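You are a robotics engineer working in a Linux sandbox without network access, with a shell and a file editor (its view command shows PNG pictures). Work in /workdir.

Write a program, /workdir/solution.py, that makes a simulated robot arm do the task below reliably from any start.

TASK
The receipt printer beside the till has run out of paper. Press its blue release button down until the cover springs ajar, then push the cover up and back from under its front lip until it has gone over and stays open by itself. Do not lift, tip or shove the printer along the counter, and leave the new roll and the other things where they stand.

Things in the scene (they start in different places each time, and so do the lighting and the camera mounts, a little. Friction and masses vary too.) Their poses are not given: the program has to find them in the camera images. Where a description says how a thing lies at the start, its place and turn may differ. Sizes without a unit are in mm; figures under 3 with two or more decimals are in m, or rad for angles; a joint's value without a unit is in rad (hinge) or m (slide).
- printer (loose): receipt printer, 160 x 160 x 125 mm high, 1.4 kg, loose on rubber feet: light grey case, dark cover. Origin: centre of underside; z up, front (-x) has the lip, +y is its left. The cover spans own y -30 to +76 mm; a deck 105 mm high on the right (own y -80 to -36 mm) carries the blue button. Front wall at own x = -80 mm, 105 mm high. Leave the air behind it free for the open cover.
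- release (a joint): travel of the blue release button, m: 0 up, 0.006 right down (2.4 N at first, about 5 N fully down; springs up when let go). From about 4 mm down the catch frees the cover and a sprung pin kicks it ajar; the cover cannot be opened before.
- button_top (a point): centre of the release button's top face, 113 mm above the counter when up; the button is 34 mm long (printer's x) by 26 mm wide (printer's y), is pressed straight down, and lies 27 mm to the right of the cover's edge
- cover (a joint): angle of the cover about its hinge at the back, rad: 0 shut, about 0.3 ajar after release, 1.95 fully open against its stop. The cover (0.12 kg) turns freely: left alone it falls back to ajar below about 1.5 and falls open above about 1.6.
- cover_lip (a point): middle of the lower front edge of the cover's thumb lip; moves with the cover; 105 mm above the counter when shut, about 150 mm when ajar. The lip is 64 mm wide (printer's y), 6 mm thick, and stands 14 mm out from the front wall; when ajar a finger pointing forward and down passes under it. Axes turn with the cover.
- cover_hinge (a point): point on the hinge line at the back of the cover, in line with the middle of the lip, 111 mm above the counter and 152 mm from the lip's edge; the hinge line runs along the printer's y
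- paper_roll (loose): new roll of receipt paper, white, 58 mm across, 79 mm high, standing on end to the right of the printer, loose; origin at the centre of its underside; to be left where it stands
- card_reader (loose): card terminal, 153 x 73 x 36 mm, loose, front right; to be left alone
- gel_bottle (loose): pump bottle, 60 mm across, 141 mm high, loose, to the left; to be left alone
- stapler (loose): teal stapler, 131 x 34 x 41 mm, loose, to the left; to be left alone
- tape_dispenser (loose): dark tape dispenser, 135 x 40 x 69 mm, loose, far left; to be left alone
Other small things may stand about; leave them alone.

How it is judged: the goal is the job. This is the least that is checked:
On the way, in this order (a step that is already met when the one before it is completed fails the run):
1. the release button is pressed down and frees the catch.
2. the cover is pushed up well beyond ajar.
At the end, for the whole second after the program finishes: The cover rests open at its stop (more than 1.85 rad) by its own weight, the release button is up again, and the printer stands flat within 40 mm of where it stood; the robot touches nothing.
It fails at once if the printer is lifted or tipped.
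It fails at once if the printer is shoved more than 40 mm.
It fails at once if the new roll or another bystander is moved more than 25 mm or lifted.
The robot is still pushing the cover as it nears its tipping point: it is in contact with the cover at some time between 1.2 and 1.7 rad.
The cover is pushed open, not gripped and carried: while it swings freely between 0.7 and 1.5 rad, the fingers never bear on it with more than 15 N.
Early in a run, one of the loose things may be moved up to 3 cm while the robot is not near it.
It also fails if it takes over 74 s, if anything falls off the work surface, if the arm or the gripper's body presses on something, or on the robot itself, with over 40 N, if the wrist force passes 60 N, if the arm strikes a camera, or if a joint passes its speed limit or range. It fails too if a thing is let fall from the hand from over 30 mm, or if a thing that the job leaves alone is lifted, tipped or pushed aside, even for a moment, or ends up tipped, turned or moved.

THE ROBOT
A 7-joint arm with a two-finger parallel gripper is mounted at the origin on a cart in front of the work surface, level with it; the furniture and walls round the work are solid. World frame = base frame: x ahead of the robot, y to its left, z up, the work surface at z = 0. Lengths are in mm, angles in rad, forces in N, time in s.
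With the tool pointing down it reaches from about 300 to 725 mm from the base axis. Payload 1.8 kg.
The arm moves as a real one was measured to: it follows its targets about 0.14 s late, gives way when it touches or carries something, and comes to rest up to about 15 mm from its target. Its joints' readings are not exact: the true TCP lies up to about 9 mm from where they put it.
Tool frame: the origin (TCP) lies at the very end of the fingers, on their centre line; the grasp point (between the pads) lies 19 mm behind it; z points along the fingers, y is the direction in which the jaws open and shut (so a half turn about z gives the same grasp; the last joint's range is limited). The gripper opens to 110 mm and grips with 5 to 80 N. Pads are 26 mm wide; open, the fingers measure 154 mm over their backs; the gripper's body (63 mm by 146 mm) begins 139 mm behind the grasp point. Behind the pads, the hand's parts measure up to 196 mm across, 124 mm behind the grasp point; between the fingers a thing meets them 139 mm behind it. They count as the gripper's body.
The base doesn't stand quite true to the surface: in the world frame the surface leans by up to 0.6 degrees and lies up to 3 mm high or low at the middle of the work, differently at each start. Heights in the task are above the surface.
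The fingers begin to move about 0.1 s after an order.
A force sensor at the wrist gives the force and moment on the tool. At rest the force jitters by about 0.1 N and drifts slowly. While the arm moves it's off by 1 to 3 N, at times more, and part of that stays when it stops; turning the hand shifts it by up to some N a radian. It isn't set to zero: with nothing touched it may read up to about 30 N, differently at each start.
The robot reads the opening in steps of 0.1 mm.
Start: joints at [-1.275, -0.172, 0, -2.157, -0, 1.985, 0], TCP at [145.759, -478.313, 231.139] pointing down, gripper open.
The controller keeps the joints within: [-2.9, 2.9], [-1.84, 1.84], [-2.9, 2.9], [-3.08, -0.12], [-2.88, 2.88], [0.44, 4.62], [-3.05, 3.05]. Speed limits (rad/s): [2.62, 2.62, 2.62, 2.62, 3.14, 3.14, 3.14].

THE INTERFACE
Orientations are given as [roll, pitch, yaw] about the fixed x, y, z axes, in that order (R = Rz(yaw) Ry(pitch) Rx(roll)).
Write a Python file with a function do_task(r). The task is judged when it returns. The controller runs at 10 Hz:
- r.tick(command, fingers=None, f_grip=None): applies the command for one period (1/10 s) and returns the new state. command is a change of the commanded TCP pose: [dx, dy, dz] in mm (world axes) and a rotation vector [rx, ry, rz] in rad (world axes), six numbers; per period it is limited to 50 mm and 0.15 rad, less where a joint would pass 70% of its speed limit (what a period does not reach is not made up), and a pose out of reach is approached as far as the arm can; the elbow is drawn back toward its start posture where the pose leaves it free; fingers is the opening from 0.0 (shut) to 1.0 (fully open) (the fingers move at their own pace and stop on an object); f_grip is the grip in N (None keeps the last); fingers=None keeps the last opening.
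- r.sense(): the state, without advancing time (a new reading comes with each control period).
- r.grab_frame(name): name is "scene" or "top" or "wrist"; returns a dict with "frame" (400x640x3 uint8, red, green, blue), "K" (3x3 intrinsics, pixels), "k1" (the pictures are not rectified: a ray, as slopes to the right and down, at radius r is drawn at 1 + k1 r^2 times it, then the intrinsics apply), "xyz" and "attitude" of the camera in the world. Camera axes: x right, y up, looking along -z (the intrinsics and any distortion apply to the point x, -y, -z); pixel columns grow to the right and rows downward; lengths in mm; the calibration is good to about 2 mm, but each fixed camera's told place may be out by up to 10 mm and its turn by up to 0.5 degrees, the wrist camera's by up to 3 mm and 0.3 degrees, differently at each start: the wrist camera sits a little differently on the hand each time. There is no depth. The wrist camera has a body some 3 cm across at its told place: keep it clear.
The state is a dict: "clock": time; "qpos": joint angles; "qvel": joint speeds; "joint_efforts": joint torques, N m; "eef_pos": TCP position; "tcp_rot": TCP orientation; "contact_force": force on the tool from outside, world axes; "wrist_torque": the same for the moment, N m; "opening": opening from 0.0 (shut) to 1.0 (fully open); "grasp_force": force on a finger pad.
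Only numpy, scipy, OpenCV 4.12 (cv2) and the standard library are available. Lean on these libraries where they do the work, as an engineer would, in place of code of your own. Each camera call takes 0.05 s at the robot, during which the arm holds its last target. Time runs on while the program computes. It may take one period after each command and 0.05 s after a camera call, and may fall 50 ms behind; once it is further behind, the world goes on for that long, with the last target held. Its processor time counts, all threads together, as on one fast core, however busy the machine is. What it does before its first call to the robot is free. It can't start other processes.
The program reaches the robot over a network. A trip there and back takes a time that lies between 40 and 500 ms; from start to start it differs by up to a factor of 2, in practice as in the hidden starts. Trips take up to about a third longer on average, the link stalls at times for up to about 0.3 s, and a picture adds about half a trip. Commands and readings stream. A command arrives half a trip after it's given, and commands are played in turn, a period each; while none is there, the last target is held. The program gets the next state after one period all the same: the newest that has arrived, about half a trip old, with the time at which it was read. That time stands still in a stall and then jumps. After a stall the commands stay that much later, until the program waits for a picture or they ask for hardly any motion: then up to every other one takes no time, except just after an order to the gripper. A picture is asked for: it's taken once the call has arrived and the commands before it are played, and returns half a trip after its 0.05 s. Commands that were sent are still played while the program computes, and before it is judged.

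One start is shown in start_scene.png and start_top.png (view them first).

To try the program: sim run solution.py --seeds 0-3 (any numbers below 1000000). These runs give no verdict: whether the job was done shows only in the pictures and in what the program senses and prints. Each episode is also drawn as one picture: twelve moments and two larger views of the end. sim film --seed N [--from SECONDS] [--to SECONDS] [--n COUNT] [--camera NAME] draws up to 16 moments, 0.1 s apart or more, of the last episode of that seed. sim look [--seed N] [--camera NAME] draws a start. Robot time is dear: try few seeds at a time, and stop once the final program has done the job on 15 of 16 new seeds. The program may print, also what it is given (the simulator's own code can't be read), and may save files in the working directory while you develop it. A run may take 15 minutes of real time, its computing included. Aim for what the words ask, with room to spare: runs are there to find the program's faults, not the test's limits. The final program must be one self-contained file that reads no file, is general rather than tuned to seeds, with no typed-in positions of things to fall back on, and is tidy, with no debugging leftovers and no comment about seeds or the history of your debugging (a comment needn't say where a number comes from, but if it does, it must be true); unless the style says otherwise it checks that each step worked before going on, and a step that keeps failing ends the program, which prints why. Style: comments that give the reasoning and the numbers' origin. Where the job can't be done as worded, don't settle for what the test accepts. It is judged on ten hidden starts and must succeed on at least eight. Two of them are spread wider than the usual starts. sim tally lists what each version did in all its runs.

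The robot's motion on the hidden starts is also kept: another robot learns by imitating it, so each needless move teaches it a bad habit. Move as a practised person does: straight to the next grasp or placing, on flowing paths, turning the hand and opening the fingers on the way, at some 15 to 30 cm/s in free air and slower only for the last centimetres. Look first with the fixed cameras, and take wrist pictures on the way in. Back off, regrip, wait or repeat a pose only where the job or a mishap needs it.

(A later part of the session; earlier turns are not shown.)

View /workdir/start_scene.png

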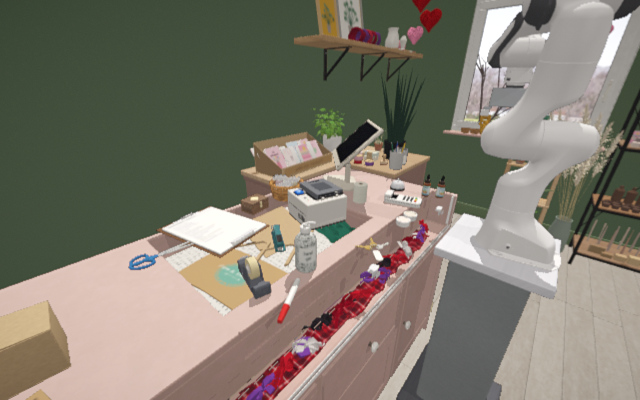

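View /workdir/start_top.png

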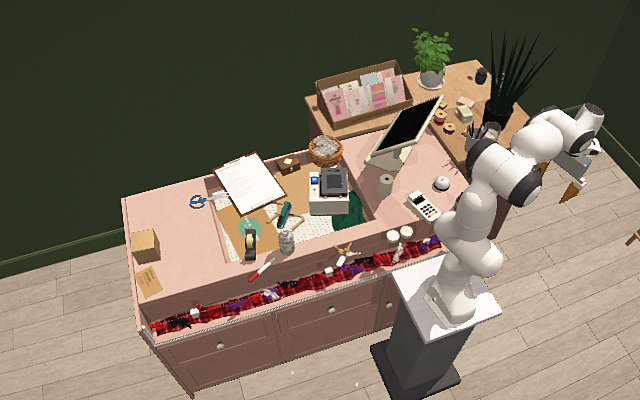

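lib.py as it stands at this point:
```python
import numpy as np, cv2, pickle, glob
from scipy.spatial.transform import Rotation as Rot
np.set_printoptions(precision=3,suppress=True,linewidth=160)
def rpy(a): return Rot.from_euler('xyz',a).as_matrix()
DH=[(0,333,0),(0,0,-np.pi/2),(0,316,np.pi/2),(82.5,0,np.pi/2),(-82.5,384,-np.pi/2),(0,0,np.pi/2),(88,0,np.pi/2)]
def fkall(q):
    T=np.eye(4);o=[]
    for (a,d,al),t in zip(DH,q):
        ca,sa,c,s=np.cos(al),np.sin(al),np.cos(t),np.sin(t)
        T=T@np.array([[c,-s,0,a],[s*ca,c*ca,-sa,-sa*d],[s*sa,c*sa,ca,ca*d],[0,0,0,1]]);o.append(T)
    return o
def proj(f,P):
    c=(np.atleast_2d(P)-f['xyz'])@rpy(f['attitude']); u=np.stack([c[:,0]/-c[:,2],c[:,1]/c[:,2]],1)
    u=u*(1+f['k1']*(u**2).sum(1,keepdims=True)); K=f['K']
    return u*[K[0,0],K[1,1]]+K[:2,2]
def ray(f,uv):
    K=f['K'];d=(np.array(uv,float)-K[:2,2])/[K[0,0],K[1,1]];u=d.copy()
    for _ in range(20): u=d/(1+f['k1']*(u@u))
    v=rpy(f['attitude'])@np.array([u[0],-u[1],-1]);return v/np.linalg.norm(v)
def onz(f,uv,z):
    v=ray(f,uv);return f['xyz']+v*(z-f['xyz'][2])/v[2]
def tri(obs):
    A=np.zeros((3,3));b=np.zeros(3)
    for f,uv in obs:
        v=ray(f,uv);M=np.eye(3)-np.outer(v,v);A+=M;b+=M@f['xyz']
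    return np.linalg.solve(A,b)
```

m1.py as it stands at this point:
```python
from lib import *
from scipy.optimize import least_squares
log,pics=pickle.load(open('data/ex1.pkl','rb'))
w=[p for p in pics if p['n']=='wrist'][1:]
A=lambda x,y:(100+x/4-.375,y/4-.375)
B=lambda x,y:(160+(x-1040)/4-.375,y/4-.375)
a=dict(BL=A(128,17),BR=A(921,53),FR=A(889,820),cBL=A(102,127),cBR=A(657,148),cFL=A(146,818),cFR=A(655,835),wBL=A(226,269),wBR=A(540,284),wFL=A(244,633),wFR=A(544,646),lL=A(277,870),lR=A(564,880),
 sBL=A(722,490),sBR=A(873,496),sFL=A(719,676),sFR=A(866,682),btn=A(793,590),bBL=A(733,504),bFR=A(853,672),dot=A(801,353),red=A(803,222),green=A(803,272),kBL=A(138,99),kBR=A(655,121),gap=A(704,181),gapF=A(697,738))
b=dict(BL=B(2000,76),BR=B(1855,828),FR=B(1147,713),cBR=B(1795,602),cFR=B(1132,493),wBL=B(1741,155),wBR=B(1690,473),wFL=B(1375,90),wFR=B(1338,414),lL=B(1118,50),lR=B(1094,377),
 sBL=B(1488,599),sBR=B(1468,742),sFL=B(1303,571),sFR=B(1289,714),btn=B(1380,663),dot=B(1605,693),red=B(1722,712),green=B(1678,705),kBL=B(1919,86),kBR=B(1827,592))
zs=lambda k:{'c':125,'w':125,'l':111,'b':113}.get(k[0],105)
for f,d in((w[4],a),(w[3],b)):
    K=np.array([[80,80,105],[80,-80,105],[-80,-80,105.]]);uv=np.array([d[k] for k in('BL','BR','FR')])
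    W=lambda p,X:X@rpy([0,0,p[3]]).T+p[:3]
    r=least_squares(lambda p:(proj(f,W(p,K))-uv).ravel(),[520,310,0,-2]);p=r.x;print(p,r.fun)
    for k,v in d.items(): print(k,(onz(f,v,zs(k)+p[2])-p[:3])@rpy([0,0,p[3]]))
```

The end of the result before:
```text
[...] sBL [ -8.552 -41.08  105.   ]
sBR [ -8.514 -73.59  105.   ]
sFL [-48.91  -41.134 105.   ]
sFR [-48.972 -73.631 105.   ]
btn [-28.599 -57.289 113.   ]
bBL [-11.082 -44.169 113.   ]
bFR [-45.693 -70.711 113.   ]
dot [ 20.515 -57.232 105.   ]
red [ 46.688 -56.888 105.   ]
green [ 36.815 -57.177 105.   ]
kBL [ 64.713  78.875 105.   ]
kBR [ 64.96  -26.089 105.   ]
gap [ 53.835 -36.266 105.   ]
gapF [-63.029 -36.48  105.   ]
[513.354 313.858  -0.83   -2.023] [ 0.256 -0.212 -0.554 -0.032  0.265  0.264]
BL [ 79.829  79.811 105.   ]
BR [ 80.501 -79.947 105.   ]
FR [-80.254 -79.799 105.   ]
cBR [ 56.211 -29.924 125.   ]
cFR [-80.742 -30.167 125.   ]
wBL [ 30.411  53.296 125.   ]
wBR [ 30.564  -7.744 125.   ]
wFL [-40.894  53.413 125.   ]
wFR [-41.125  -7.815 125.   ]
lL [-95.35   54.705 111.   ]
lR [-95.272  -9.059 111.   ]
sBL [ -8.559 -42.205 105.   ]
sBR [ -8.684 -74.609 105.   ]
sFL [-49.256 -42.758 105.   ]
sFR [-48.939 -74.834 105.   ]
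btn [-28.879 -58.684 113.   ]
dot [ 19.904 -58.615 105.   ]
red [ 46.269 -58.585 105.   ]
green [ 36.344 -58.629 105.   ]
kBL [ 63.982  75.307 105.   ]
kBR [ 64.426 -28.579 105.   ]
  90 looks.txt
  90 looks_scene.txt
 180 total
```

```bash
cd /workdir; cat > reg.py <<'E'
from lib import *
from scipy.optimize import least_squares
d=pickle.load(open(sorted(glob.glob('data/p_*'))[0],'rb'))
sift=cv2.SIFT_create(contrastThreshold=0.02)
out={}
for name,fn in(('top','looks.txt'),('scene','looks_scene.txt')):
    ref=d[name];g=cv2.cvtColor(ref['frame'],cv2.COLOR_RGB2GRAY)
    up=lambda g:cv2.resize(g,None,fx=2,fy=2,interpolation=cv2.INTER_CUBIC)
    k0,d0=sift.detectAndCompute(up(g),None)
    P=np.array([onz(ref,np.array(k.pt)/2-.25,0) for k in k0]);ok=(P[:,0]>330)&(P[:,0]<900)&(P[:,1]>-400)&(P[:,1]<1100)
    P=P[ok];d0=d0[ok]
    for s,l in enumerate(open(fn)):
        im=cv2.imread(l.split()[-1])[...,::-1].copy();k1,d1=sift.detectAndCompute(up(cv2.cvtColor(im,cv2.COLOR_RGB2GRAY)),None)
        m=[a for a,b in cv2.BFMatcher().knnMatch(d0,d1,k=2) if a.distance<.8*b.distance]
        X=P[[a.queryIdx for a in m]];U=np.array([k1[a.trainIdx].pt for a in m])/2-.25
        mk=lambda p:dict(ref,frame=im,xyz=ref['xyz']+p[:3],attitude=ref['attitude']+p[3:]/1000)
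        p=np.zeros(6)
        for sc in(10,3,.7):
            p=least_squares(lambda p:np.r_[(proj(mk(p),X)-U).ravel(),p/40],p,loss='cauchy',f_scale=sc).x
        out[name,s]=mk(p)
        if s<4: print(name,s,len(m),(np.linalg.norm(proj(mk(p),X)-U,axis=1)<1).sum(),mk(p)['xyz'],mk(p)['attitude'])
pickle.dump(out,open('data/looks.pkl','wb'))
E
python3 reg.py
cat > det.py <<'E'
from lib import *
L=pickle.load(open('data/looks.pkl','rb'))
g=np.arange(-76,77,6.);X,Y=[a.ravel() for a in np.meshgrid(g,g)]
cov=(X<56)&(Y>-30)&(Y<76);btn=(abs(X+28)<17)&(abs(Y+57)<13)
Z=np.where(cov,125,np.where(btn,113,105));C=np.where(cov[:,None],[.35]*3,np.where(btn[:,None],[.2,.4,.8],[.9]*3))
M=np.c_[X,Y,Z]
res=[]
for s in range(90):
    f=L['top',s];im=f['frame'].astype(np.float32)
    m=((im[...,2]>1.5*im[...,0])&(im[...,2]>1.2*im[...,1])&(im[...,2]>60)).astype(np.uint8)
    n,l,st,c=cv2.connectedComponentsWithStats(m);best=[]
    for k in range(1,n):
        if st[k,4]<6: continue
        B=onz(f,c[k],113)
        for yaw in np.radians(np.arange(0,360,3)):
            R=rpy([0,0,yaw]);o=B-R@[-28,-57,113];uv=proj(f,M@R.T+o).astype(np.float32)
            v=cv2.remap(im,uv[None,:,0],uv[None,:,1],1)[0]
            best.append((np.corrcoef(v.ravel(),C.ravel())[0,1],k,o[0],o[1],yaw))
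    best=[b for b in best if np.isfinite(b[0])];b=max(best);o2=max([x for x in best if x[1]!=b[1]] or [(0,)])
    lip=np.array(b[2:4])+(rpy([0,0,b[4]])@[-89,23,0])[:2]
    rel=(b[4]-np.arctan2(lip[1],lip[0])+np.pi)%(2*np.pi)-np.pi
    res.append(b[2:]);print(s,'%.2f %.2f'%(b[0],o2[0]),np.array(b[2:4]).round(),'yaw %.0f r %.0f lip r %.0f rel %.0f'%(np.degrees(b[4]),np.hypot(*b[2:4]),np.hypot(*lip),np.degrees(rel)))
np.save('data/poses.npy',res)
E
python3 det.py 2>/dev/null
```

```text
top 0 267 123 [-605.885  718.708 1575.994] [ 0.66  -0.001 -1.899]
top 1 1551 1519 [-598.327  709.179 1572.046] [ 0.65   0.013 -1.938]
top 2 284 125 [-615.326  713.857 1596.229] [ 0.651  0.016 -1.929]
top 3 344 192 [-602.826  707.487 1588.835] [ 0.65   0.009 -1.914]
scene 0 191 89 [-16.903 944.585 455.493] [ 1.14   0.019 -2.49 ]
scene 1 888 869 [-10.4   957.781 466.247] [ 1.129 -0.    -2.445]
scene 2 141 64 [-21.342 944.006 467.154] [ 1.132 -0.011 -2.466]
scene 3 232 119 [-17.384 950.01  471.246] [ 1.13  -0.023 -2.448]
0 0.84 0.62 [508. 330.] yaw 189 r 606 lip r 680 rel 161
1 0.82 0.30 [490. 320.] yaw 240 r 586 lip r 676 rel -155
2 0.70 0.65 [558. 196.] yaw 9 r 592 lip r 510 rel -15
3 0.80 0.43 [497. 271.] yaw 219 r 566 lip r 658 rel -169
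4 0.80 0.75 [531. 244.] yaw 249 r 584 lip r 666 rel -140
5 0.73 0.42 [450. 288.] yaw 258 r 534 lip r 614 rel -139
6 0.74 0.29 [455. 308.] yaw 9 r 550 lip r 483 rel -32
7 0.77 0.43 [545. 286.] yaw 279 r 616 lip r 670 rel -115
8 0.70 0.45 [504. 284.] yaw 69 r 578 lip r 497 rel 44
9 0.74 0.44 [504. 355.] yaw 246 r 617 lip r 705 rel -151
10 0.70 0.28 [527. 158.] yaw 42 r 550 lip r 460 rel 27
11 0.70 0.58 [444. 204.] yaw 351 r 489 lip r 433 rel -43
12 0.78 0.43 [492. 239.] yaw 111 r 547 lip r 524 rel 95
13 0.83 0.45 [443. 312.] yaw 189 r 542 lip r 614 rel 159
14 0.87 0.63 [448. 145.] yaw 162 r 471 lip r 534 rel 152
15 0.73 0.27 [452. 357.] yaw 69 r 576 lip r 488 rel 34
16 0.79 0.45 [452. 213.] yaw 114 r 500 lip r 483 rel 99
17 0.69 0.29 [509. 267.] yaw 51 r 575 lip r 485 rel 25
18 0.71 0.63 [557. 279.] yaw 327 r 623 lip r 605 rel -68
19 0.72 0.43 [455. 376.] yaw 24 r 590 lip r 513 rel -21
20 0.75 0.28 [549. 225.] yaw 306 r 594 lip r 602 rel -85
21 0.71 0.30 [550. 323.] yaw 51 r 638 lip r 546 rel 22
22 0.71 0.48 [510. 290.] yaw 42 r 587 lip r 495 rel 12
23 0.66 0.55 [492. 177.] yaw 0 r 523 lip r 450 rel -26
24 0.76 0.33 [514. 221.] yaw 171 r 559 lip r 626 rel 154
25 0.66 0.66 [474. 258.] yaw 252 r 539 lip r 621 rel -141
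26 0.75 0.73 [477. 235.] yaw 306 r 532 lip r 547 rel -90
27 0.80 0.27 [451. 312.] yaw 195 r 548 lip r 626 rel 165
28 0.81 0.70 [466. 290.] yaw 165 r 549 lip r 598 rel 141
29 0.73 0.45 [444. 182.] yaw 324 r 480 lip r 461 rel -69
30 0.79 0.30 [453. 188.] yaw 267 r 491 lip r 554 rel -123
31 0.75 0.42 [587. 207.] yaw 285 r 623 lip r 658 rel -102
32 0.70 0.45 [506. 340.] yaw 42 r 610 lip r 519 rel 7
33 0.79 0.38 [467. 200.] yaw 117 r 509 lip r 500 rel 104
34 0.71 0.29 [526. 182.] yaw 66 r 557 lip r 482 rel 53
35 0.70 0.61 [571. 319.] yaw 30 r 654 lip r 565 rel -1
36 0.73 0.35 [465. 304.] yaw 66 r 556 lip r 469 rel 36
37 0.82 0.73 [432. 221.] yaw 216 r 486 lip r 577 rel -170
38 0.72 0.50 [549. 255.] yaw 333 r 605 lip r 574 rel -60
39 0.73 0.57 [509. 270.] yaw 327 r 576 lip r 560 rel -70
40 0.78 0.65 [531. 228.] yaw 282 r 578 lip r 624 rel -109
41 0.77 0.39 [489. 361.] yaw 273 r 608 lip r 679 rel -129
42 0.74 0.72 [447. 157.] yaw 90 r 474 lip r 429 rel 81
43 0.73 0.46 [461. 142.] yaw 318 r 483 lip r 465 rel -70
44 0.75 0.30 [443. 331.] yaw 102 r 553 lip r 500 rel 73
45 0.73 0.47 [522. 210.] yaw 261 r 562 lip r 631 rel -127
46 0.74 0.48 [559. 193.] yaw 90 r 591 lip r 546 rel 79
47 0.70 0.60 [557. 206.] yaw 60 r 594 lip r 513 rel 44
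48 0.79 0.30 [467. 219.] yaw 189 r 516 lip r 597 rel 168
49 0.75 0.50 [511. 294.] yaw 312 r 589 lip r 600 rel -87
50 0.71 0.55 [519. 352.] yaw 33 r 627 lip r 539 rel -4
51 0.83 0.42 [498. 155.] yaw 123 r 521 lip r 531 rel 116
52 0.80 0.61 [465. 306.] yaw 279 r 556 lip r 618 rel -121
53 0.75 0.39 [533. 271.] yaw 93 r 598 lip r 546 rel 74
54 0.83 0.33 [509. 185.] yaw 141 r 542 lip r 575 rel 130
55 0.77 0.37 [478. 252.] yaw 108 r 540 lip r 509 rel 90
56 0.77 0.64 [526. 191.] yaw 198 r 559 lip r 648 rel -180
57 0.83 0.63 [480. 340.] yaw 153 r 588 lip r 615 rel 126
58 0.74 0.27 [440. 234.] yaw 345 r 499 lip r 456 rel -53
59 0.72 0.69 [ 613. -557.] yaw 225 r 828 lip r 860 rel -99
60 0.78 0.66 [516. 196.] yaw 243 r 552 lip r 635 rel -142
61 0.74 0.53 [468. 201.] yaw 300 r 510 lip r 530 rel -93
62 0.73 0.43 [561. 304.] yaw 354 r 638 lip r 582 rel -41
63 0.69 0.32 [573. 330.] yaw 78 r 662 lip r 587 rel 53
64 0.80 0.74 [451. 240.] yaw 219 r 511 lip r 602 rel -169
65 0.84 0.33 [483. 307.] yaw 210 r 572 lip r 661 rel 180
66 0.80 0.60 [445. 115.] yaw 228 r 460 lip r 547 rel -150
67 0.64 0.33 [455. 117.] yaw 330 r 470 lip r 430 rel -55
68 0.78 0.30 [459. 187.] yaw 243 r 495 lip r 579 rel -143
69 0.76 0.29 [494. 236.] yaw 312 r 547 lip r 552 rel -83
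70 0.72 0.53 [554. 311.] yaw 330 r 635 lip r 616 rel -68
71 0.79 0.27 [476. 312.] yaw 195 r 570 lip r 649 rel 166
72 0.81 0.29 [508. 171.] yaw 144 r 536 lip r 575 rel 134
73 0.77 0.70 [547. 237.] yaw 285 r 597 lip r 638 rel -106
74 0.64 0.28 [492. 103.] yaw 57 r 502 lip r 426 rel 51
75 0.81 0.32 [441. 315.] yaw 189 r 542 lip r 614 rel 159
76 0.71 0.42 [486. 298.] yaw 18 r 570 lip r 490 rel -19
77 0.85 0.27 [449. 224.] yaw 198 r 502 lip r 588 rel 175
78 0.74 0.72 [ 627. -557.] yaw 204 r 839 lip r 899 rel -119
79 0.76 0.42 [559. 307.] yaw 105 r 638 lip r 600 rel 84
80 0.71 0.67 [478. 260.] yaw 33 r 544 lip r 454 rel 2
81 0.83 0.61 [557. 214.] yaw 174 r 597 lip r 669 rel 158
82 0.75 0.71 [ 629. -562.] yaw 201 r 843 lip r 907 rel -122
83 0.75 0.68 [514. 148.] yaw 84 r 535 lip r 486 rel 77
84 0.73 0.29 [512. 224.] yaw 339 r 559 lip r 518 rel -53
85 0.81 0.29 [475. 233.] yaw 123 r 529 lip r 525 rel 107
86 0.70 0.51 [470. 254.] yaw 333 r 535 lip r 510 rel -65
87 0.72 0.29 [445. 167.] yaw 87 r 476 lip r 425 rel 76
88 0.71 0.28 [539. 181.] yaw 15 r 569 lip r 483 rel -7
89 0.83 0.45 [542. 190.] yaw 141 r 574 lip r 608 rel 130
```

```bash
cd /workdir; cat > m2.py <<'E'
from lib import *
log,pics=pickle.load(open('data/ex1.pkl','rb'))
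w=[p for p in pics if p['n']=='wrist']
cv2.imwrite('z.png',np.vstack([cv2.resize(cv2.convertScaleAbs(x['frame'][200:350,40:600,::-1],alpha=1.6),None,fx=3.5,fy=3.5,interpolation=cv2.INTER_CUBIC) for x in (w[0],w[-1])]))
L=pickle.load(open('data/looks.pkl','rb'));ps=np.load('data/poses.npy')
# plan views at the height of the bottle's pump
xs,ys=np.meshgrid(np.arange(0,200)*3.,np.arange(0,200)*3.)
G=np.c_[850-ys.ravel(),700-xs.ravel(),np.full(xs.size,125)]
o=[]
for s in np.argsort(-ps[:,1])[:24]:
    f=L['top',s];uv=proj(f,G).astype(np.float32).reshape(200,200,2);m=cv2.resize(cv2.remap(f['frame'][...,::-1].copy(),uv,None,2),None,fx=1.5,fy=1.5);cv2.putText(m,str(s),(5,20),0,.7,(0,255,255),2);o.append(m)
cv2.imwrite('z2.png',np.vstack([np.hstack(o[i:i+6]) for i in range(0,24,6)]))
# screen glass corners
for s in range(0,90,6):
    f=L['top',s];m=(f['frame'].max(2)<28).astype(np.uint8);m[:80]=0;m[:,:350]=0;m[:,460:]=0;m[180:]=0
    m=cv2.morphologyEx(m,cv2.MORPH_OPEN,np.ones((3,3)));n,l,st,c=cv2.connectedComponentsWithStats(m);k=1+np.argmax(st[1:,4]);print(s,st[k,4],onz(f,c[k],205))
E
python3 m2.py
```

View /workdir/z.png

View /workdir/z2.png

```text
0 1200 [ 659.067 -118.521  205.   ]
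Traceback (most recent call last):
  File "/workdir/m2.py", line 16, in <module>
    m=cv2.morphologyEx(m,cv2.MORPH_OPEN,np.ones((3,3)));n,l,st,c=cv2.connectedComponentsWithStats(m);k=1+np.argmax(st[1:,4]);print(s,st[k,4],onz(f,c[k],205))
                                                                                                         ~~~~~~~~~^^^^^^^^^^
ValueError: attempt to get argmax of an empty sequence
```

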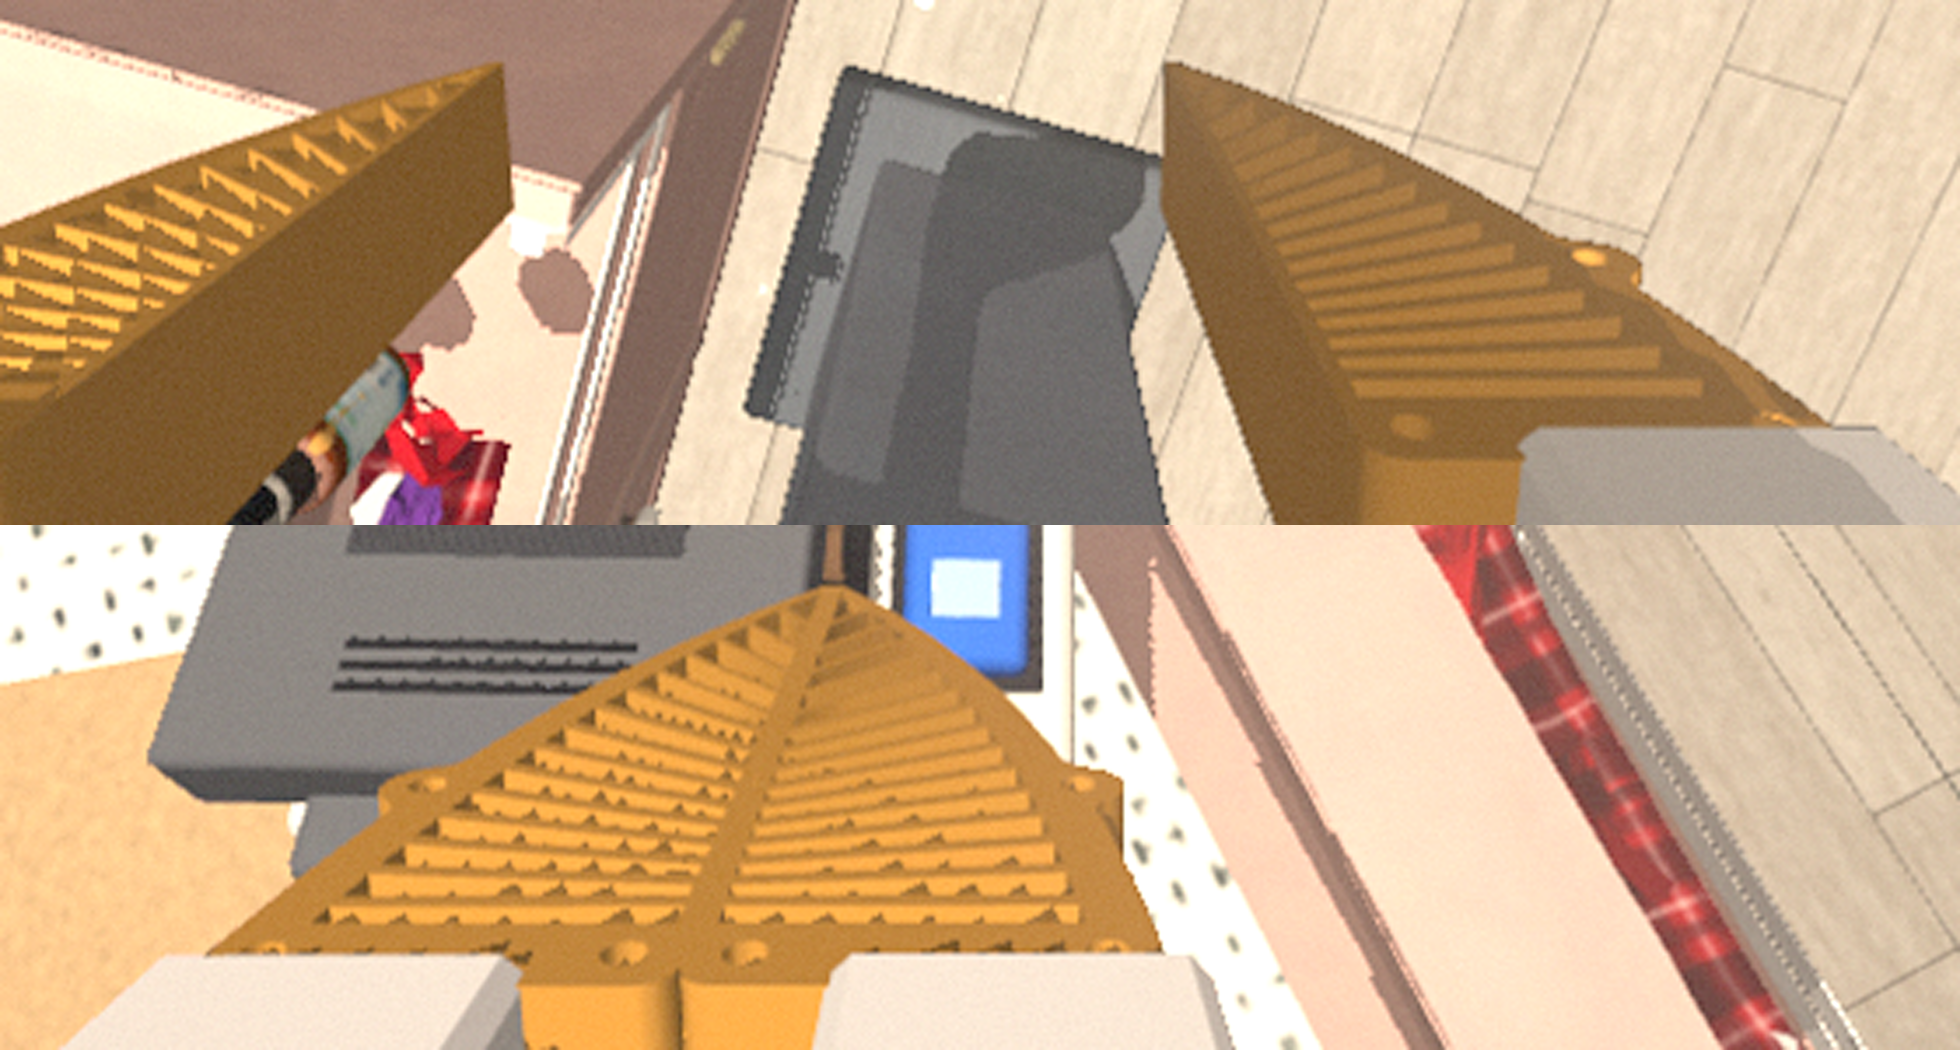

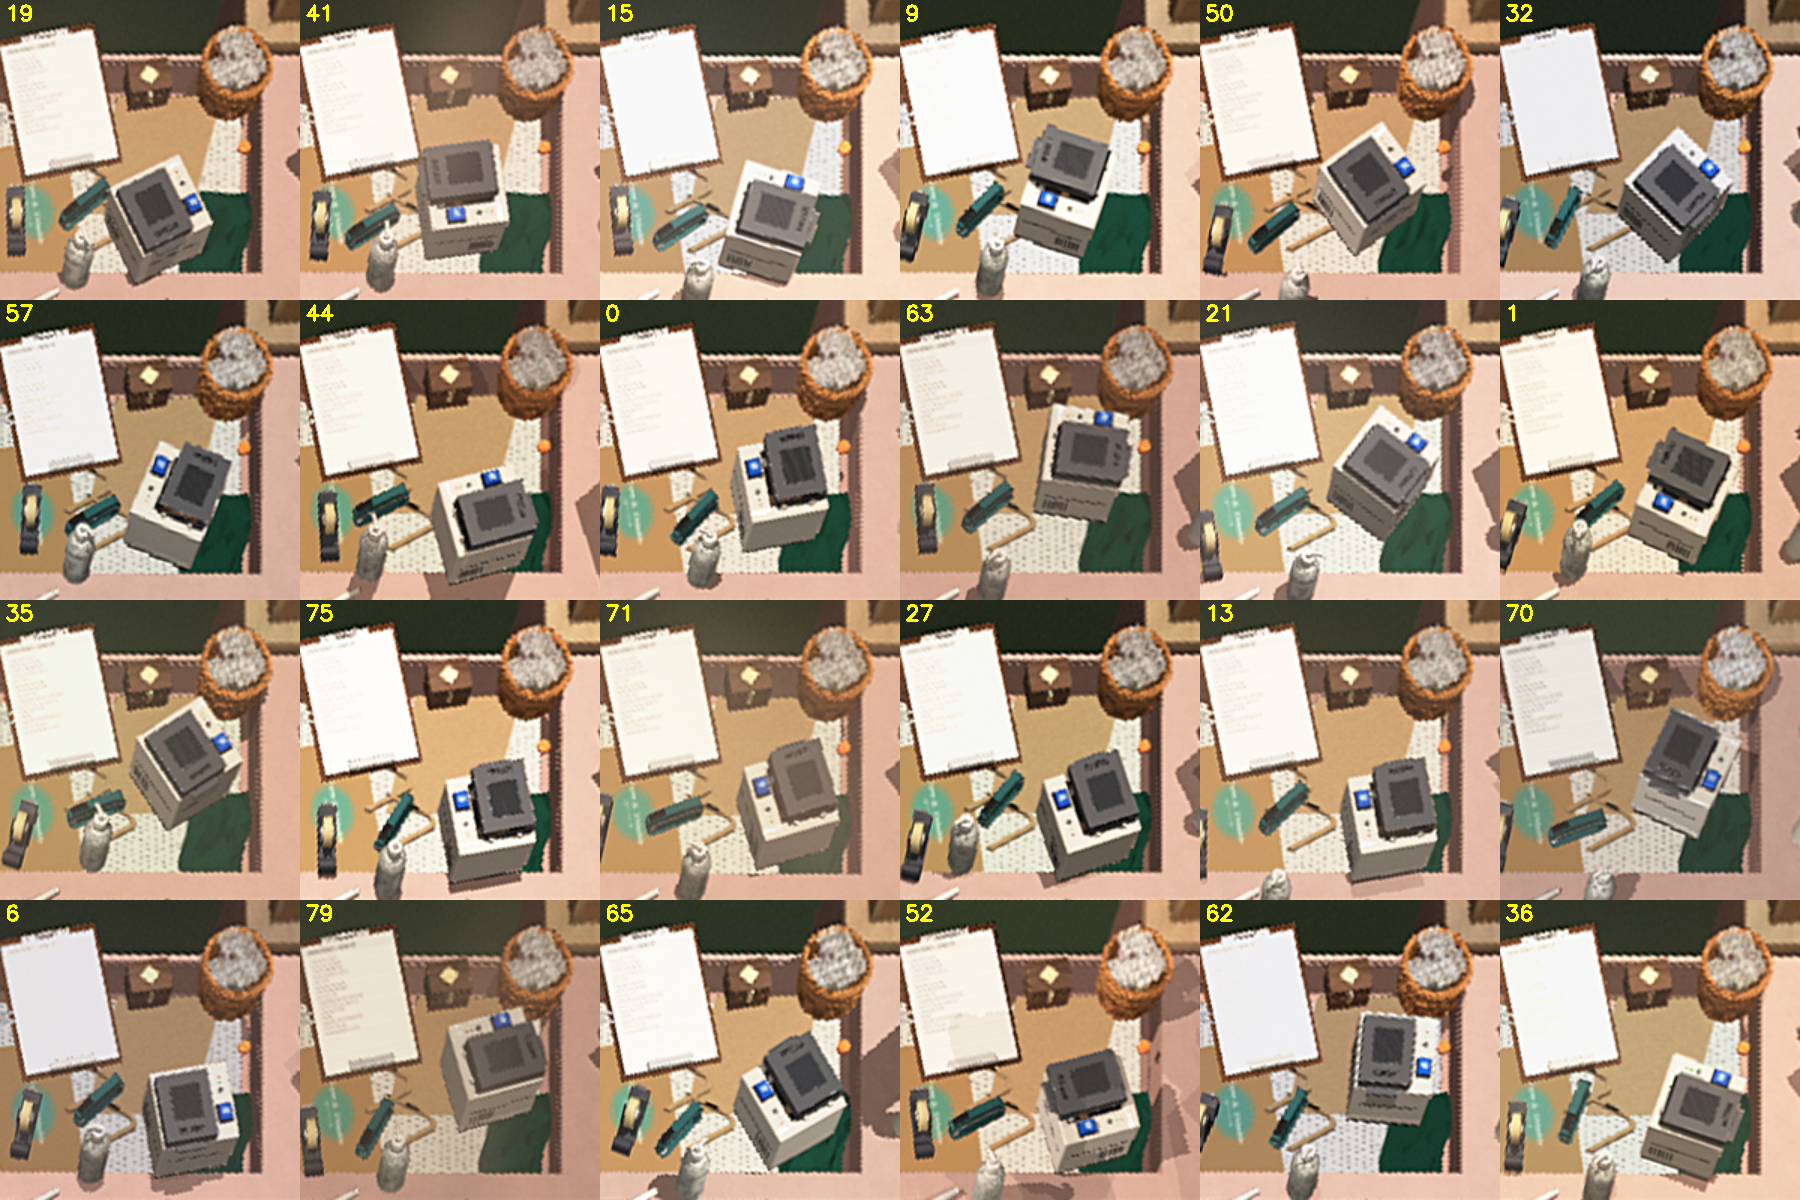

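```bash
cd /workdir; cat > m3.py <<'E'
from lib import *
log,pics=pickle.load(open('data/ex1.pkl','rb'))
w=[p for p in pics if p['n']=='wrist']
f=w[0];s=f['s'];R=rpy(s['tcp_rot'])
def cam(dy): return dict(f,xyz=R.T@(f['xyz']-s['eef_pos'])+[0,dy,0],attitude=Rot.from_matrix(R.T@rpy(f['attitude'])).as_euler('xyz'))
px=lambda x,y:(40+x/3.5-.36,200+(y%525)/3.5-.36)
print('tip top',tri([(cam(-55),px(1166,63)),(cam(55),px(502,63))]))
print('tip bot',tri([(cam(-55),px(1163,208)),(cam(55),px(514,205))]))
print('boss',tri([(cam(-55),px(1590,257)),(cam(0),px(1080,782))]))
print('hole',tri([(cam(-55),px(1410,426)),(cam(0),px(745,952))]))
print('hole2',tri([(cam(-55),px(1775,420)),(cam(0),px(1108,947))]))
print('holder',tri([(cam(-55),px(1535,428)),(cam(0),px(850,955))]))
print('rib',tri([(cam(-55),px(1445,205)),(cam(0),px(988,730))]))
L=pickle.load(open('data/looks.pkl','rb'))
for s in range(0,90,6):
    f=L['top',s];g=f['frame'].max(2);m=(g<g[115:130,400:415].mean()+12).astype(np.uint8);m[:80]=0;m[:,:350]=0;m[:,460:]=0;m[180:]=0
    m=cv2.morphologyEx(m,cv2.MORPH_OPEN,np.ones((3,3)));n,l,st,c=cv2.connectedComponentsWithStats(m);k=1+np.argmax(st[1:,4]);print(s,st[k,4],onz(f,c[k],205))
E
python3 m3.py
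```

```text
tip top [10.968 -2.26  -1.204]
tip bot [-14.149  -2.054  -1.305]
boss [ 10.946  32.721 -82.077]
hole [  10.871    2.511 -117.245]
hole2 [  11.509   32.494 -117.466]
holder [  12.394   11.509 -120.303]
rib [ 10.279  22.896 -64.746]
0 1217 [ 658.916 -118.067  205.   ]
6 1199 [ 658.17  -118.277  205.   ]
12 1170 [ 658.115 -118.656  205.   ]
18 1144 [ 659.542 -117.253  205.   ]
24 1197 [ 658.8   -117.886  205.   ]
30 1156 [ 657.225 -116.787  205.   ]
36 1175 [ 658.123 -117.659  205.   ]
42 1197 [ 659.453 -117.283  205.   ]
48 1178 [ 657.292 -116.953  205.   ]
54 1193 [ 661.291 -119.487  205.   ]
60 1234 [ 659.503 -117.995  205.   ]
66 1232 [ 658.658 -118.935  205.   ]
72 1232 [ 661.161 -119.569  205.   ]
78 1224 [ 657.553 -117.466  205.   ]
84 1224 [ 657.956 -118.216  205.   ]
```

```bash
cd /workdir; cat > solution.py <<'E'
"""Open the receipt printer: press its release button, then push its cover over.

The shut fingers form a flat chisel, which does both jobs:
  1. The top camera finds the printer and the hand flies to just above the button.
  2. A wrist picture refines the pose; the chisel goes down until the button bottoms.
  3. A picture taken with the button held down confirms that the cover is ajar.
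  4. The hand loops over the cover's corner, tilting on the way, slips under the lip
     and follows the lip's arc past the tipping point.
  5. The hand withdraws and a last picture confirms that the cover stays open.

Units are mm, rad, N and s.  A printer pose is [x, y, z, yaw] in the world.
"""
import itertools

import cv2
import numpy as np
from scipy.interpolate import BPoly
from scipy.ndimage import map_coordinates
from scipy.optimize import least_squares
from scipy.spatial.transform import Rotation, Slerp

# ---- The printer, in its own frame.  Sizes are from the task sheet, except the button's
# and the hinge's x and the cover's markings, which were measured in wrist pictures.
BUTTON = np.array([-28.0, -57.0, 113.0])
BUTTON_TRAVEL = 6.0
HINGE = np.array([58.0, 23.0, 111.0])
LIP = np.array([-94.0, 23.0, 105.0])        # middle of the lower front edge, cover shut
SHUT, AJAR, OPEN = 0.0, 0.3, 1.95
PUSH_TO = 1.76      # midway between the tipping point (1.6) and the stop: 25 mm each way

# ---- The robot.  Link lengths are those of a Franka arm, checked against its readings.
TICK = 0.1
CHISEL_HALF_WIDTH = 13.0                    # the pads are 26 mm wide
SHOULDER = np.array([0.0, 0.0, 333.0])
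TOOL_LENGTH, WRIST_OFFSET = 348.3, 88.0     # TCP to joint 7, and joint 7 to joint 6
WRIST_RANGE = (260.0, 700.0)    # from the shoulder; the elbow locks at 200 and at 719
# Spheres (x, y, z, radius; tool frame) round the shut fingers, body, camera and wrist.
HAND = np.array([[0, 0, -15, 18], [0, 0, -50, 28], [0, 0, -90, 42], [0, 0, -135, 50],
                 [0, -50, -185, 45], [0, 50, -185, 45], [70, 22, -220, 30],
                 [0, 0, -260, 65], [0, 0, -350, 75]], float)

# ---- The till's screen is fixed furniture, and the only thing tall enough to meet the
# hand.  It is kept clear of as a slab, triangulated from the two fixed cameras.
TILL_CORNER = np.array([617.0, 59.0, 120.0])
TILL_EDGES = np.array([[220.0, -236.0, 0.0], [-129.0, -115.0, 165.0]])
TILL_HALF_THICKNESS = 15.0

FAST, SLOW = 280.0, 35.0        # mm/s, in free air and on meeting something
ACCELERATION = 600.0            # mm/s^2
TURN_RATE = 1.2                 # rad/s; the controller allows 1.5
ATTEMPTS = 3


class Failure(Exception):
    """A step that cannot be completed; the text says why."""


def to_world(pose, points):
    c, s = np.cos(pose[3]), np.sin(pose[3])
    return np.asarray(points, float) @ np.array([[c, s, 0], [-s, c, 0], [0, 0, 1]]) + pose[:3]


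def swung(points, angle):
    """Points of the shut cover, turned about the hinge by `angle`."""
    c, s = np.cos(angle), np.sin(angle)
    return (np.asarray(points, float) - HINGE) @ np.array([[c, 0, -s], [0, 1, 0], [s, 0, c]]) + HINGE


# ======================================================================== seeing

def patch(x0, x1, y0, y1, z):
    """A level rectangle; its corners run anticlockwise seen from above."""
    return np.array([[x0, y0, z], [x1, y0, z], [x1, y1, z], [x0, y1, z]], float)


def block(x0, x1, y0, y1, z0, z1, top_colour, side_colour):
    """The six coloured faces of a box, each anticlockwise seen from outside."""
    lo, hi = patch(x0, x1, y0, y1, z0), patch(x0, x1, y0, y1, z1)
    sides = [np.array([lo[i - 1], lo[i], hi[i], hi[i - 1]]) for i in range(4)]
    return [(face, side_colour) for face in sides + [lo[::-1]]] + [(hi, top_colour)]


# Rough colours are enough, as pictures are compared by correlation.
LIGHT, WALL, BLUE = (225, 220, 210), (150, 148, 142), (50, 100, 200)
GREY, DARK, BLACK = (105, 105, 105), (72, 72, 74), (50, 50, 50)
SURROUND, WINDOW = patch(-48, -8, -73, -41, 105), patch(-40.5, 30.5, -7.5, 53.5, 125)
# Faces are listed in the order they are painted for a camera above the printer.
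CASE_FACES = block(-80, 80, -80, 80, 0, 105, LIGHT, WALL) + [
    (patch(-63, 54, -36, 74, 105), BLACK), (SURROUND, BLACK),
    (patch(-45, -11, -70, -44, 113), BLUE)]
COVER_FACES = (block(-94, -80, -9, 55, 105, 111, GREY, DARK)
               + block(-80, 56, -30, 76, 107, 125, GREY, BLACK) + [(WINDOW, DARK)])


def edge_marks(rectangle, sides, bright_inside):
    """Rows of [point, point 1 mm inside it, contrast sign], every 4 mm along some sides.

    Sides 0 to 3 of a patch are its front, right, back and left.  The sign is 0 where
    the background may be brighter or darker.
    """
    rows = []
    for side in sides:
        a, b = rectangle[side - 1], rectangle[side]
        length = np.linalg.norm(b - a)
        inward = np.cross([0, 0, 1], (b - a) / length)
        for along in np.arange(4, length - 3, 4):
            point = a + (b - a) * along / length
            rows.append([*point, *(point + inward), bright_inside])
    return np.array(rows)


CASE_MARKS = np.vstack([edge_marks(patch(-80, 80, -80, 80, 104), [1, 2], 0),
                        edge_marks(patch(-80, 80, -80, -36, 104), [0], 0),
                        edge_marks(patch(-63, 54, -80, -36, 105), [3], 1),
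                        edge_marks(SURROUND, range(4), -1)])
COVER_MARKS = np.vstack([edge_marks(WINDOW, range(4), -1),
                         edge_marks(patch(-80, 56, -30, 76, 124), [0, 3], 0),
                         edge_marks(patch(-94, -80, -9, 55, 110), [0], 0)])
# What the shut fingers hide in a wrist picture, with a margin of some 10 pixels.
FINGERS_OUTLINE = np.array([[280, 204], [392, 262], [430, 399], [0, 399], [0, 335], [135, 262]])


class View:
    """One picture with its calibration."""

    def __init__(self, r, camera):
        shot = r.grab_frame(camera)
        self.image, self.K, self.k1 = shot["frame"], np.asarray(shot["K"]), shot["k1"]
        self.origin = np.asarray(shot["xyz"], float)
        # Columns: right, down and forward, as OpenCV has them.
        self.axes = Rotation.from_euler("xyz", shot["attitude"]).as_matrix() * [1, -1, -1]
        self.clear = np.ones(self.image.shape[:2], np.uint8)
        self.stride = 1
        if camera == "wrist":
            cv2.fillPoly(self.clear, [FINGERS_OUTLINE], 0)
            self.stride = 3     # the printer is large here, so every third pixel will do

    def project(self, points):
        local = (points - self.origin) @ self.axes
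        slope = local[..., :2] / local[..., 2:]
        slope *= 1 + self.k1 * (slope ** 2).sum(-1, keepdims=True)
        return slope * np.diag(self.K)[:2] + self.K[:2, 2]

    def at_height(self, pixel, z):
        slope = cv2.undistortPoints(np.array([[pixel]], float), self.K, np.array([self.k1, 0, 0, 0]))
        ray = self.axes @ [*slope.ravel(), 1]
        return self.origin + ray * (z - self.origin[2]) / ray[2]

    def likeness(self, pose, angle):
        """Correlation between the picture and the printer model painted at this pose."""
        faces, colours = zip(*CASE_FACES, *[(swung(f, angle), c) for f, c in COVER_FACES])
        quads = self.project(to_world(pose, faces)) / self.stride
        image, clear = (a[::self.stride, ::self.stride] for a in (self.image, self.clear))
        lo = np.clip(quads.min((0, 1)).astype(int), 0, clear.shape[::-1])
        hi = np.clip(quads.max((0, 1)).astype(int) + 2, 0, clear.shape[::-1])
        if (hi - lo).min() < 10:
            return 0.0
        window = np.s_[lo[1]:hi[1], lo[0]:hi[0]]
        model = np.zeros(image[window].shape, np.uint8)
        for quad, colour in zip(np.round((quads - lo) * 16).astype(np.int32), colours):
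            if cv2.contourArea(quad, oriented=True) < 0:        # faces the camera
                cv2.fillConvexPoly(model, quad, colour, shift=4)
        shown = (model[..., 0] > 0) & (clear[window] > 0)
        if shown.sum() < 100:
            return 0.0
        return np.corrcoef(model[shown].ravel(), image[window][shown].ravel())[0, 1]

    def blue_spots(self):
        """Places within reach where something blue, of about the button's size, is seen."""
        hsv = cv2.cvtColor(self.image, cv2.COLOR_RGB2HSV)
        blue = cv2.inRange(hsv, (100, 90, 60), (125, 255, 255))
        _, _, stats, centres = cv2.connectedComponentsWithStats(blue)
        for area, centre in zip(stats[1:, cv2.CC_STAT_AREA], centres[1:]):
            spot = self.at_height(centre, BUTTON[2])
            size = area * (np.linalg.norm(spot - self.origin) / self.K[0, 0]) ** 2
            if 120 < size < 2000 and np.hypot(*spot[:2]) < 850:     # its top is 884 mm^2
                yield spot

    def search(self, yaws):
        """Turn the model about each blue spot; return the best (likeness, pose)."""
        found = []
        for spot, yaw in itertools.product(self.blue_spots(), yaws):
            pose = np.r_[spot - to_world([0, 0, 0, yaw], BUTTON), yaw]
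            found.append((self.likeness(pose, SHUT), pose))
        return max(found, key=lambda f: f[0], default=(0.0, None))

    def cover_angle(self, pose):
        """The cover angle, to 0.15 rad, at which the model is most like the picture."""
        return max(np.linspace(SHUT, OPEN, 14), key=lambda angle: self.likeness(pose, angle))

    def fit(self, pose, angle):
        """Pull the model's edges onto the picture's; return the pose and the cover angle.

        Also returns the share of the visible edge marks that ended up on an edge.
        """
        grey = cv2.GaussianBlur(cv2.cvtColor(self.image, cv2.COLOR_RGB2GRAY).astype(float), (0, 0), 0.8)
        shade = np.log(grey + 20)       # so that edges in shadow count as much as lit ones
        signs = np.r_[CASE_MARKS[:, 6], COVER_MARKS[:, 6]]

        def pixels(p, columns):
            marks = np.vstack([CASE_MARKS[:, columns], swung(COVER_MARKS[:, columns], p[4])])
            return self.project(to_world(p, marks))

        start = p = np.r_[pose, angle]
        # A weak pull toward the first guess holds whatever the edges leave undetermined.
        doubt = np.array([10, 10, 3, 0.1, 0.05])
        for reach in (9, 5, 3):         # pixels searched to either side of each mark
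            at = pixels(p, np.s_[:3])
            inward = pixels(p, np.s_[3:6]) - at
            inward /= np.linalg.norm(inward, axis=1, keepdims=True)
            steps = np.arange(-reach, reach + 0.1, 0.5)
            lines = (at[:, None] + steps[:, None] * inward[:, None]).T[::-1]
            visible = map_coordinates(self.clear, lines, order=0).all(0)
            rise = np.gradient(map_coordinates(shade, lines, order=1), axis=0)
            rise = np.where(signs == 0, abs(rise), rise * signs)
            used = visible & (rise.max(0) > 0.012)      # about three times the pixel noise
            edge = at + steps[rise.argmax(0), None] * inward

            def misfit(q):
                gaps = ((pixels(q, np.s_[:3]) - edge) * inward).sum(1)
                return np.r_[gaps[used], (q - start) / doubt]

            result = least_squares(misfit, p, x_scale=doubt, loss="cauchy", f_scale=reach / 5,
                                   ftol=1e-3, max_nfev=8)
            p = result.x
        return p[:4], p[4], (abs(result.fun[:-5]) < 1.5).sum() / max(visible.sum(), 40)
E
cat > t1.py <<'E'
from lib import *
import solution as S,time
class R:
    def __init__(s,f):s.f=f
    def grab_frame(s,n):return s.f
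L=pickle.load(open('data/looks.pkl','rb'));old=np.load('data/poses.npy');res=[]
for s in range(90):
    v=S.View(R(L['top',s]),'top');t=time.process_time()
    sc,p=v.search(np.radians(np.arange(0,360,6)));t=time.process_time()-t
    sp=list(v.blue_spots())
    alt=max(v.likeness(np.r_[q-S.to_world([0,0,0,y],S.BUTTON),y],0) for q in sp for y in np.radians(np.arange(0,360,6)) if abs((y-p[3]+np.pi)%(2*np.pi)-np.pi)>.5 or np.linalg.norm(q-S.to_world(p,S.BUTTON))>30)
    res.append(p);print(s,len(sp),'%.2f %.2f %.2fs'%(sc,alt,t),p[:2].round(),round(np.degrees(p[3])),round(np.degrees(old[s,2])),end=' | ' if s%2==0 else '\n')
np.save('data/poses2.npy',res)
log,pics=pickle.load(open('data/ex1.pkl','rb'))
w=[p for p in pics if p['n']=='wrist'][1:]
for i,f in enumerate(w):
    v=S.View(R(f),'wrist');t=time.process_time()
    sc,p=v.search(-2+np.radians(np.arange(-12,13,3)))
    if i>=5:p=np.array([517,312,0,-2.025])
    a=v.cover_angle(p);o=v.fit(p,a);print(i,'%.2f'%sc,p,a,o,v.likeness(*o[:2]),'%.3f'%(time.process_time()-t))
E
OMP_NUM_THREADS=1 python3 t1.py
```

```text
0 3 0.69 0.30 0.06s [511. 329.] 192 189 | 1 1 0.63 0.19 0.02s [496. 324.] 246 240
2 3 0.54 0.32 0.05s [555. 197.] 12 9 | 3 2 0.67 0.28 0.04s [500. 272.] 222 219
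4 2 0.64 0.35 0.04s [533. 246.] 252 249 | 5 2 0.57 0.27 0.04s [453. 293.] 264 258
6 2 0.55 0.25 0.04s [452. 309.] 12 9 | 7 1 0.57 0.44 0.02s [546. 289.] 282 279
8 2 0.55 0.29 0.04s [502. 282.] 72 69 | 9 2 0.65 0.24 0.04s [509. 360.] 252 246
10 3 0.61 0.24 0.05s [527. 158.] 42 42 | 11 2 0.65 0.36 0.04s [440. 207.] 354 351
12 2 0.50 0.25 0.04s [492. 235.] 114 111 | 13 2 0.67 0.23 0.04s [446. 311.] 192 189
14 2 0.67 0.33 0.04s [453. 141.] 168 162 | 15 1 0.55 0.26 0.02s [450. 355.] 72 69
16 2 0.51 0.22 0.04s [452. 213.] 114 114 | 17 1 0.64 0.20 0.02s [506. 266.] 54 51
18 2 0.62 0.32 0.04s [555. 282.] 330 327 | 19 2 0.58 0.27 0.04s [455. 376.] 24 24
20 1 0.65 0.34 0.02s [548. 231.] 312 306 | 21 1 0.55 0.20 0.02s [553. 324.] 48 51
22 3 0.53 0.26 0.05s [510. 290.] 42 42 | 23 2 0.58 0.30 0.04s [492. 177.] 0 0
24 2 0.59 0.29 0.04s [517. 219.] 174 171 | 25 4 0.62 0.37 0.07s [474. 258.] 252 252
26 3 0.61 0.28 0.05s [476. 236.] 306 306 | 27 1 0.61 0.22 0.02s [453. 312.] 198 195
28 3 0.64 0.43 0.05s [468. 288.] 168 165 | 29 3 0.66 0.30 0.05s [440. 188.] 330 324
30 1 0.64 0.22 0.02s [455. 191.] 270 267 | 31 1 0.52 0.30 0.02s [588. 210.] 288 285
32 2 0.51 0.28 0.04s [506. 340.] 42 42 | 33 3 0.58 0.25 0.05s [468. 197.] 120 117
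34 1 0.55 0.18 0.02s [521. 178.] 72 66 | 35 3 0.53 0.28 0.05s [565. 318.] 36 30
36 2 0.62 0.30 0.04s [465. 304.] 66 66 | 37 2 0.61 0.22 0.04s [432. 222.] 216 216
38 2 0.53 0.32 0.04s [547. 257.] 336 333 | 39 2 0.62 0.28 0.04s [507. 273.] 330 327
40 3 0.57 0.48 0.05s [531. 229.] 282 282 | 41 2 0.58 0.26 0.04s [491. 364.] 276 273
42 3 0.55 0.42 0.06s [447. 156.] 90 90 | 43 2 0.59 0.23 0.04s [458. 148.] 324 318
44 1 0.59 0.27 0.02s [442. 324.] 108 102 | 45 3 0.70 0.43 0.05s [524. 212.] 264 261
46 2 0.48 0.32 0.04s [556. 187.] 96 90 | 47 2 0.53 0.29 0.04s [557. 207.] 60 60
48 1 0.56 0.18 0.02s [470. 218.] 192 189 | 49 2 0.60 0.37 0.04s [508. 300.] 318 312
50 3 0.59 0.31 0.05s [516. 352.] 36 33 | 51 2 0.58 0.30 0.04s [498. 152.] 126 123
52 3 0.62 0.30 0.05s [466. 309.] 282 279 | 53 2 0.60 0.30 0.04s [531. 267.] 96 93
54 2 0.63 0.27 0.04s [511. 182.] 144 141 | 55 1 0.55 0.22 0.02s [477. 245.] 114 108
56 3 0.63 0.27 0.05s [532. 190.] 204 198 | 57 2 0.67 0.30 0.04s [482. 337.] 156 153
58 2 0.67 0.32 0.04s [438. 236.] 348 345 | 59 4 0.56 0.39 0.07s [481. 184.] 60 225
60 3 0.63 0.40 0.08s [518. 198.] 246 243 | 61 2 0.54 0.32 0.04s [467. 208.] 306 300
62 2 0.56 0.32 0.04s [561. 304.] 354 354 | 63 1 0.58 0.15 0.02s [573. 330.] 78 78
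64 4 0.63 0.43 0.07s [454. 241.] 222 219 | 65 2 0.66 0.23 0.04s [483. 308.] 210 210
66 3 0.65 0.39 0.06s [451. 118.] 234 228 | 67 2 0.61 0.22 0.04s [451. 123.] 336 330
68 1 0.63 0.36 0.02s [461. 189.] 246 243 | 69 2 0.56 0.25 0.04s [491. 243.] 318 312
70 2 0.66 0.33 0.04s [554. 311.] 330 330 | 71 1 0.60 0.18 0.02s [480. 312.] 198 195
72 2 0.69 0.28 0.04s [511. 165.] 150 144 | 73 2 0.64 0.43 0.04s [548. 240.] 288 285
74 1 0.52 0.17 0.02s [489. 102.] 60 57 | 75 2 0.62 0.28 0.04s [444. 314.] 192 189
76 2 0.66 0.26 0.04s [486. 298.] 18 18 | 77 1 0.65 0.16 0.02s [456. 223.] 204 198
78 2 0.47 0.26 0.04s [551. 216.] 348 204 | 79 2 0.57 0.29 0.04s [558. 304.] 108 105
80 2 0.57 0.37 0.04s [474. 260.] 36 33 | 81 3 0.64 0.34 0.06s [563. 210.] 180 174
82 4 0.57 0.49 0.07s [466. 236.] 60 201 | 83 3 0.49 0.37 0.05s [514. 148.] 84 84
84 1 0.57 0.27 0.02s [510. 226.] 342 339 | 85 1 0.59 0.20 0.02s [476. 229.] 126 123
86 3 0.68 0.26 0.06s [468. 257.] 336 333 | 87 2 0.55 0.25 0.04s [444. 164.] 90 87
88 1 0.55 0.31 0.02s [536. 182.] 18 15 | 89 2 0.61 0.26 0.04s [543. 187.] 144 141
0 0.77 [513.38  313.843   0.     -2.   ] 0.6 (array([511.9  , 312.825,   0.758,  -2.026]), np.float64(0.6496631335550517), np.float64(0.6626506024096386)) 0.7910120938762921 0.029
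1 0.78 [513.28  313.914   0.     -2.   ] 0.44999999999999996 (array([512.107, 312.855,   2.876,  -2.021]), np.float64(0.0007994178569679149), np.float64(0.9047619047619048)) 0.7748321729826715 0.026
2 0.79 [511.562 312.889   0.     -2.052] 0.15 (array([512.95 , 314.235,   2.055,  -2.023]), np.float64(0.01135562373357602), np.float64(0.8949416342412452)) 0.7963377164835667 0.028
3 0.79 [514.178 315.053   0.     -2.   ] 0.44999999999999996 (array([512.93 , 314.225,   1.931,  -2.023]), np.float64(0.013365001425024827), np.float64(0.8784313725490196)) 0.7954102996512963 0.032
4 0.81 [518.198 312.58    0.     -2.   ] 0.3 (array([516.96 , 312.12 ,   1.542,  -2.025]), np.float64(0.01730506823748885), np.float64(0.9314079422382672)) 0.8005946533709652 0.029
5 0.69 [517.    312.      0.     -2.025] 0.3 (array([516.854, 311.926,   2.975,  -2.028]), np.float64(0.0091947642452252), np.float64(0.9608938547486033)) 0.8177183373283411 0.031
6 0.00 [517.    312.      0.     -2.025] 0.44999999999999996 (array([516.602, 311.858,   3.057,  -2.027]), np.float64(0.30073371491323175), np.float64(0.8714285714285714)) 0.8976720878509897 0.025
7 0.78 [517.    312.      0.     -2.025] 0.3 (array([516.994, 312.005,   2.454,  -2.025]), np.float64(0.3061165374921876), np.float64(0.97)) 0.8921332661229946 0.026
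8 0.84 [517.    312.      0.     -2.025] 0.15 (array([515.465, 310.111,  -1.084,  -2.015]), np.float64(0.29039706645780056), np.float64(0.9346733668341709)) 0.8868256255850825 0.031
```

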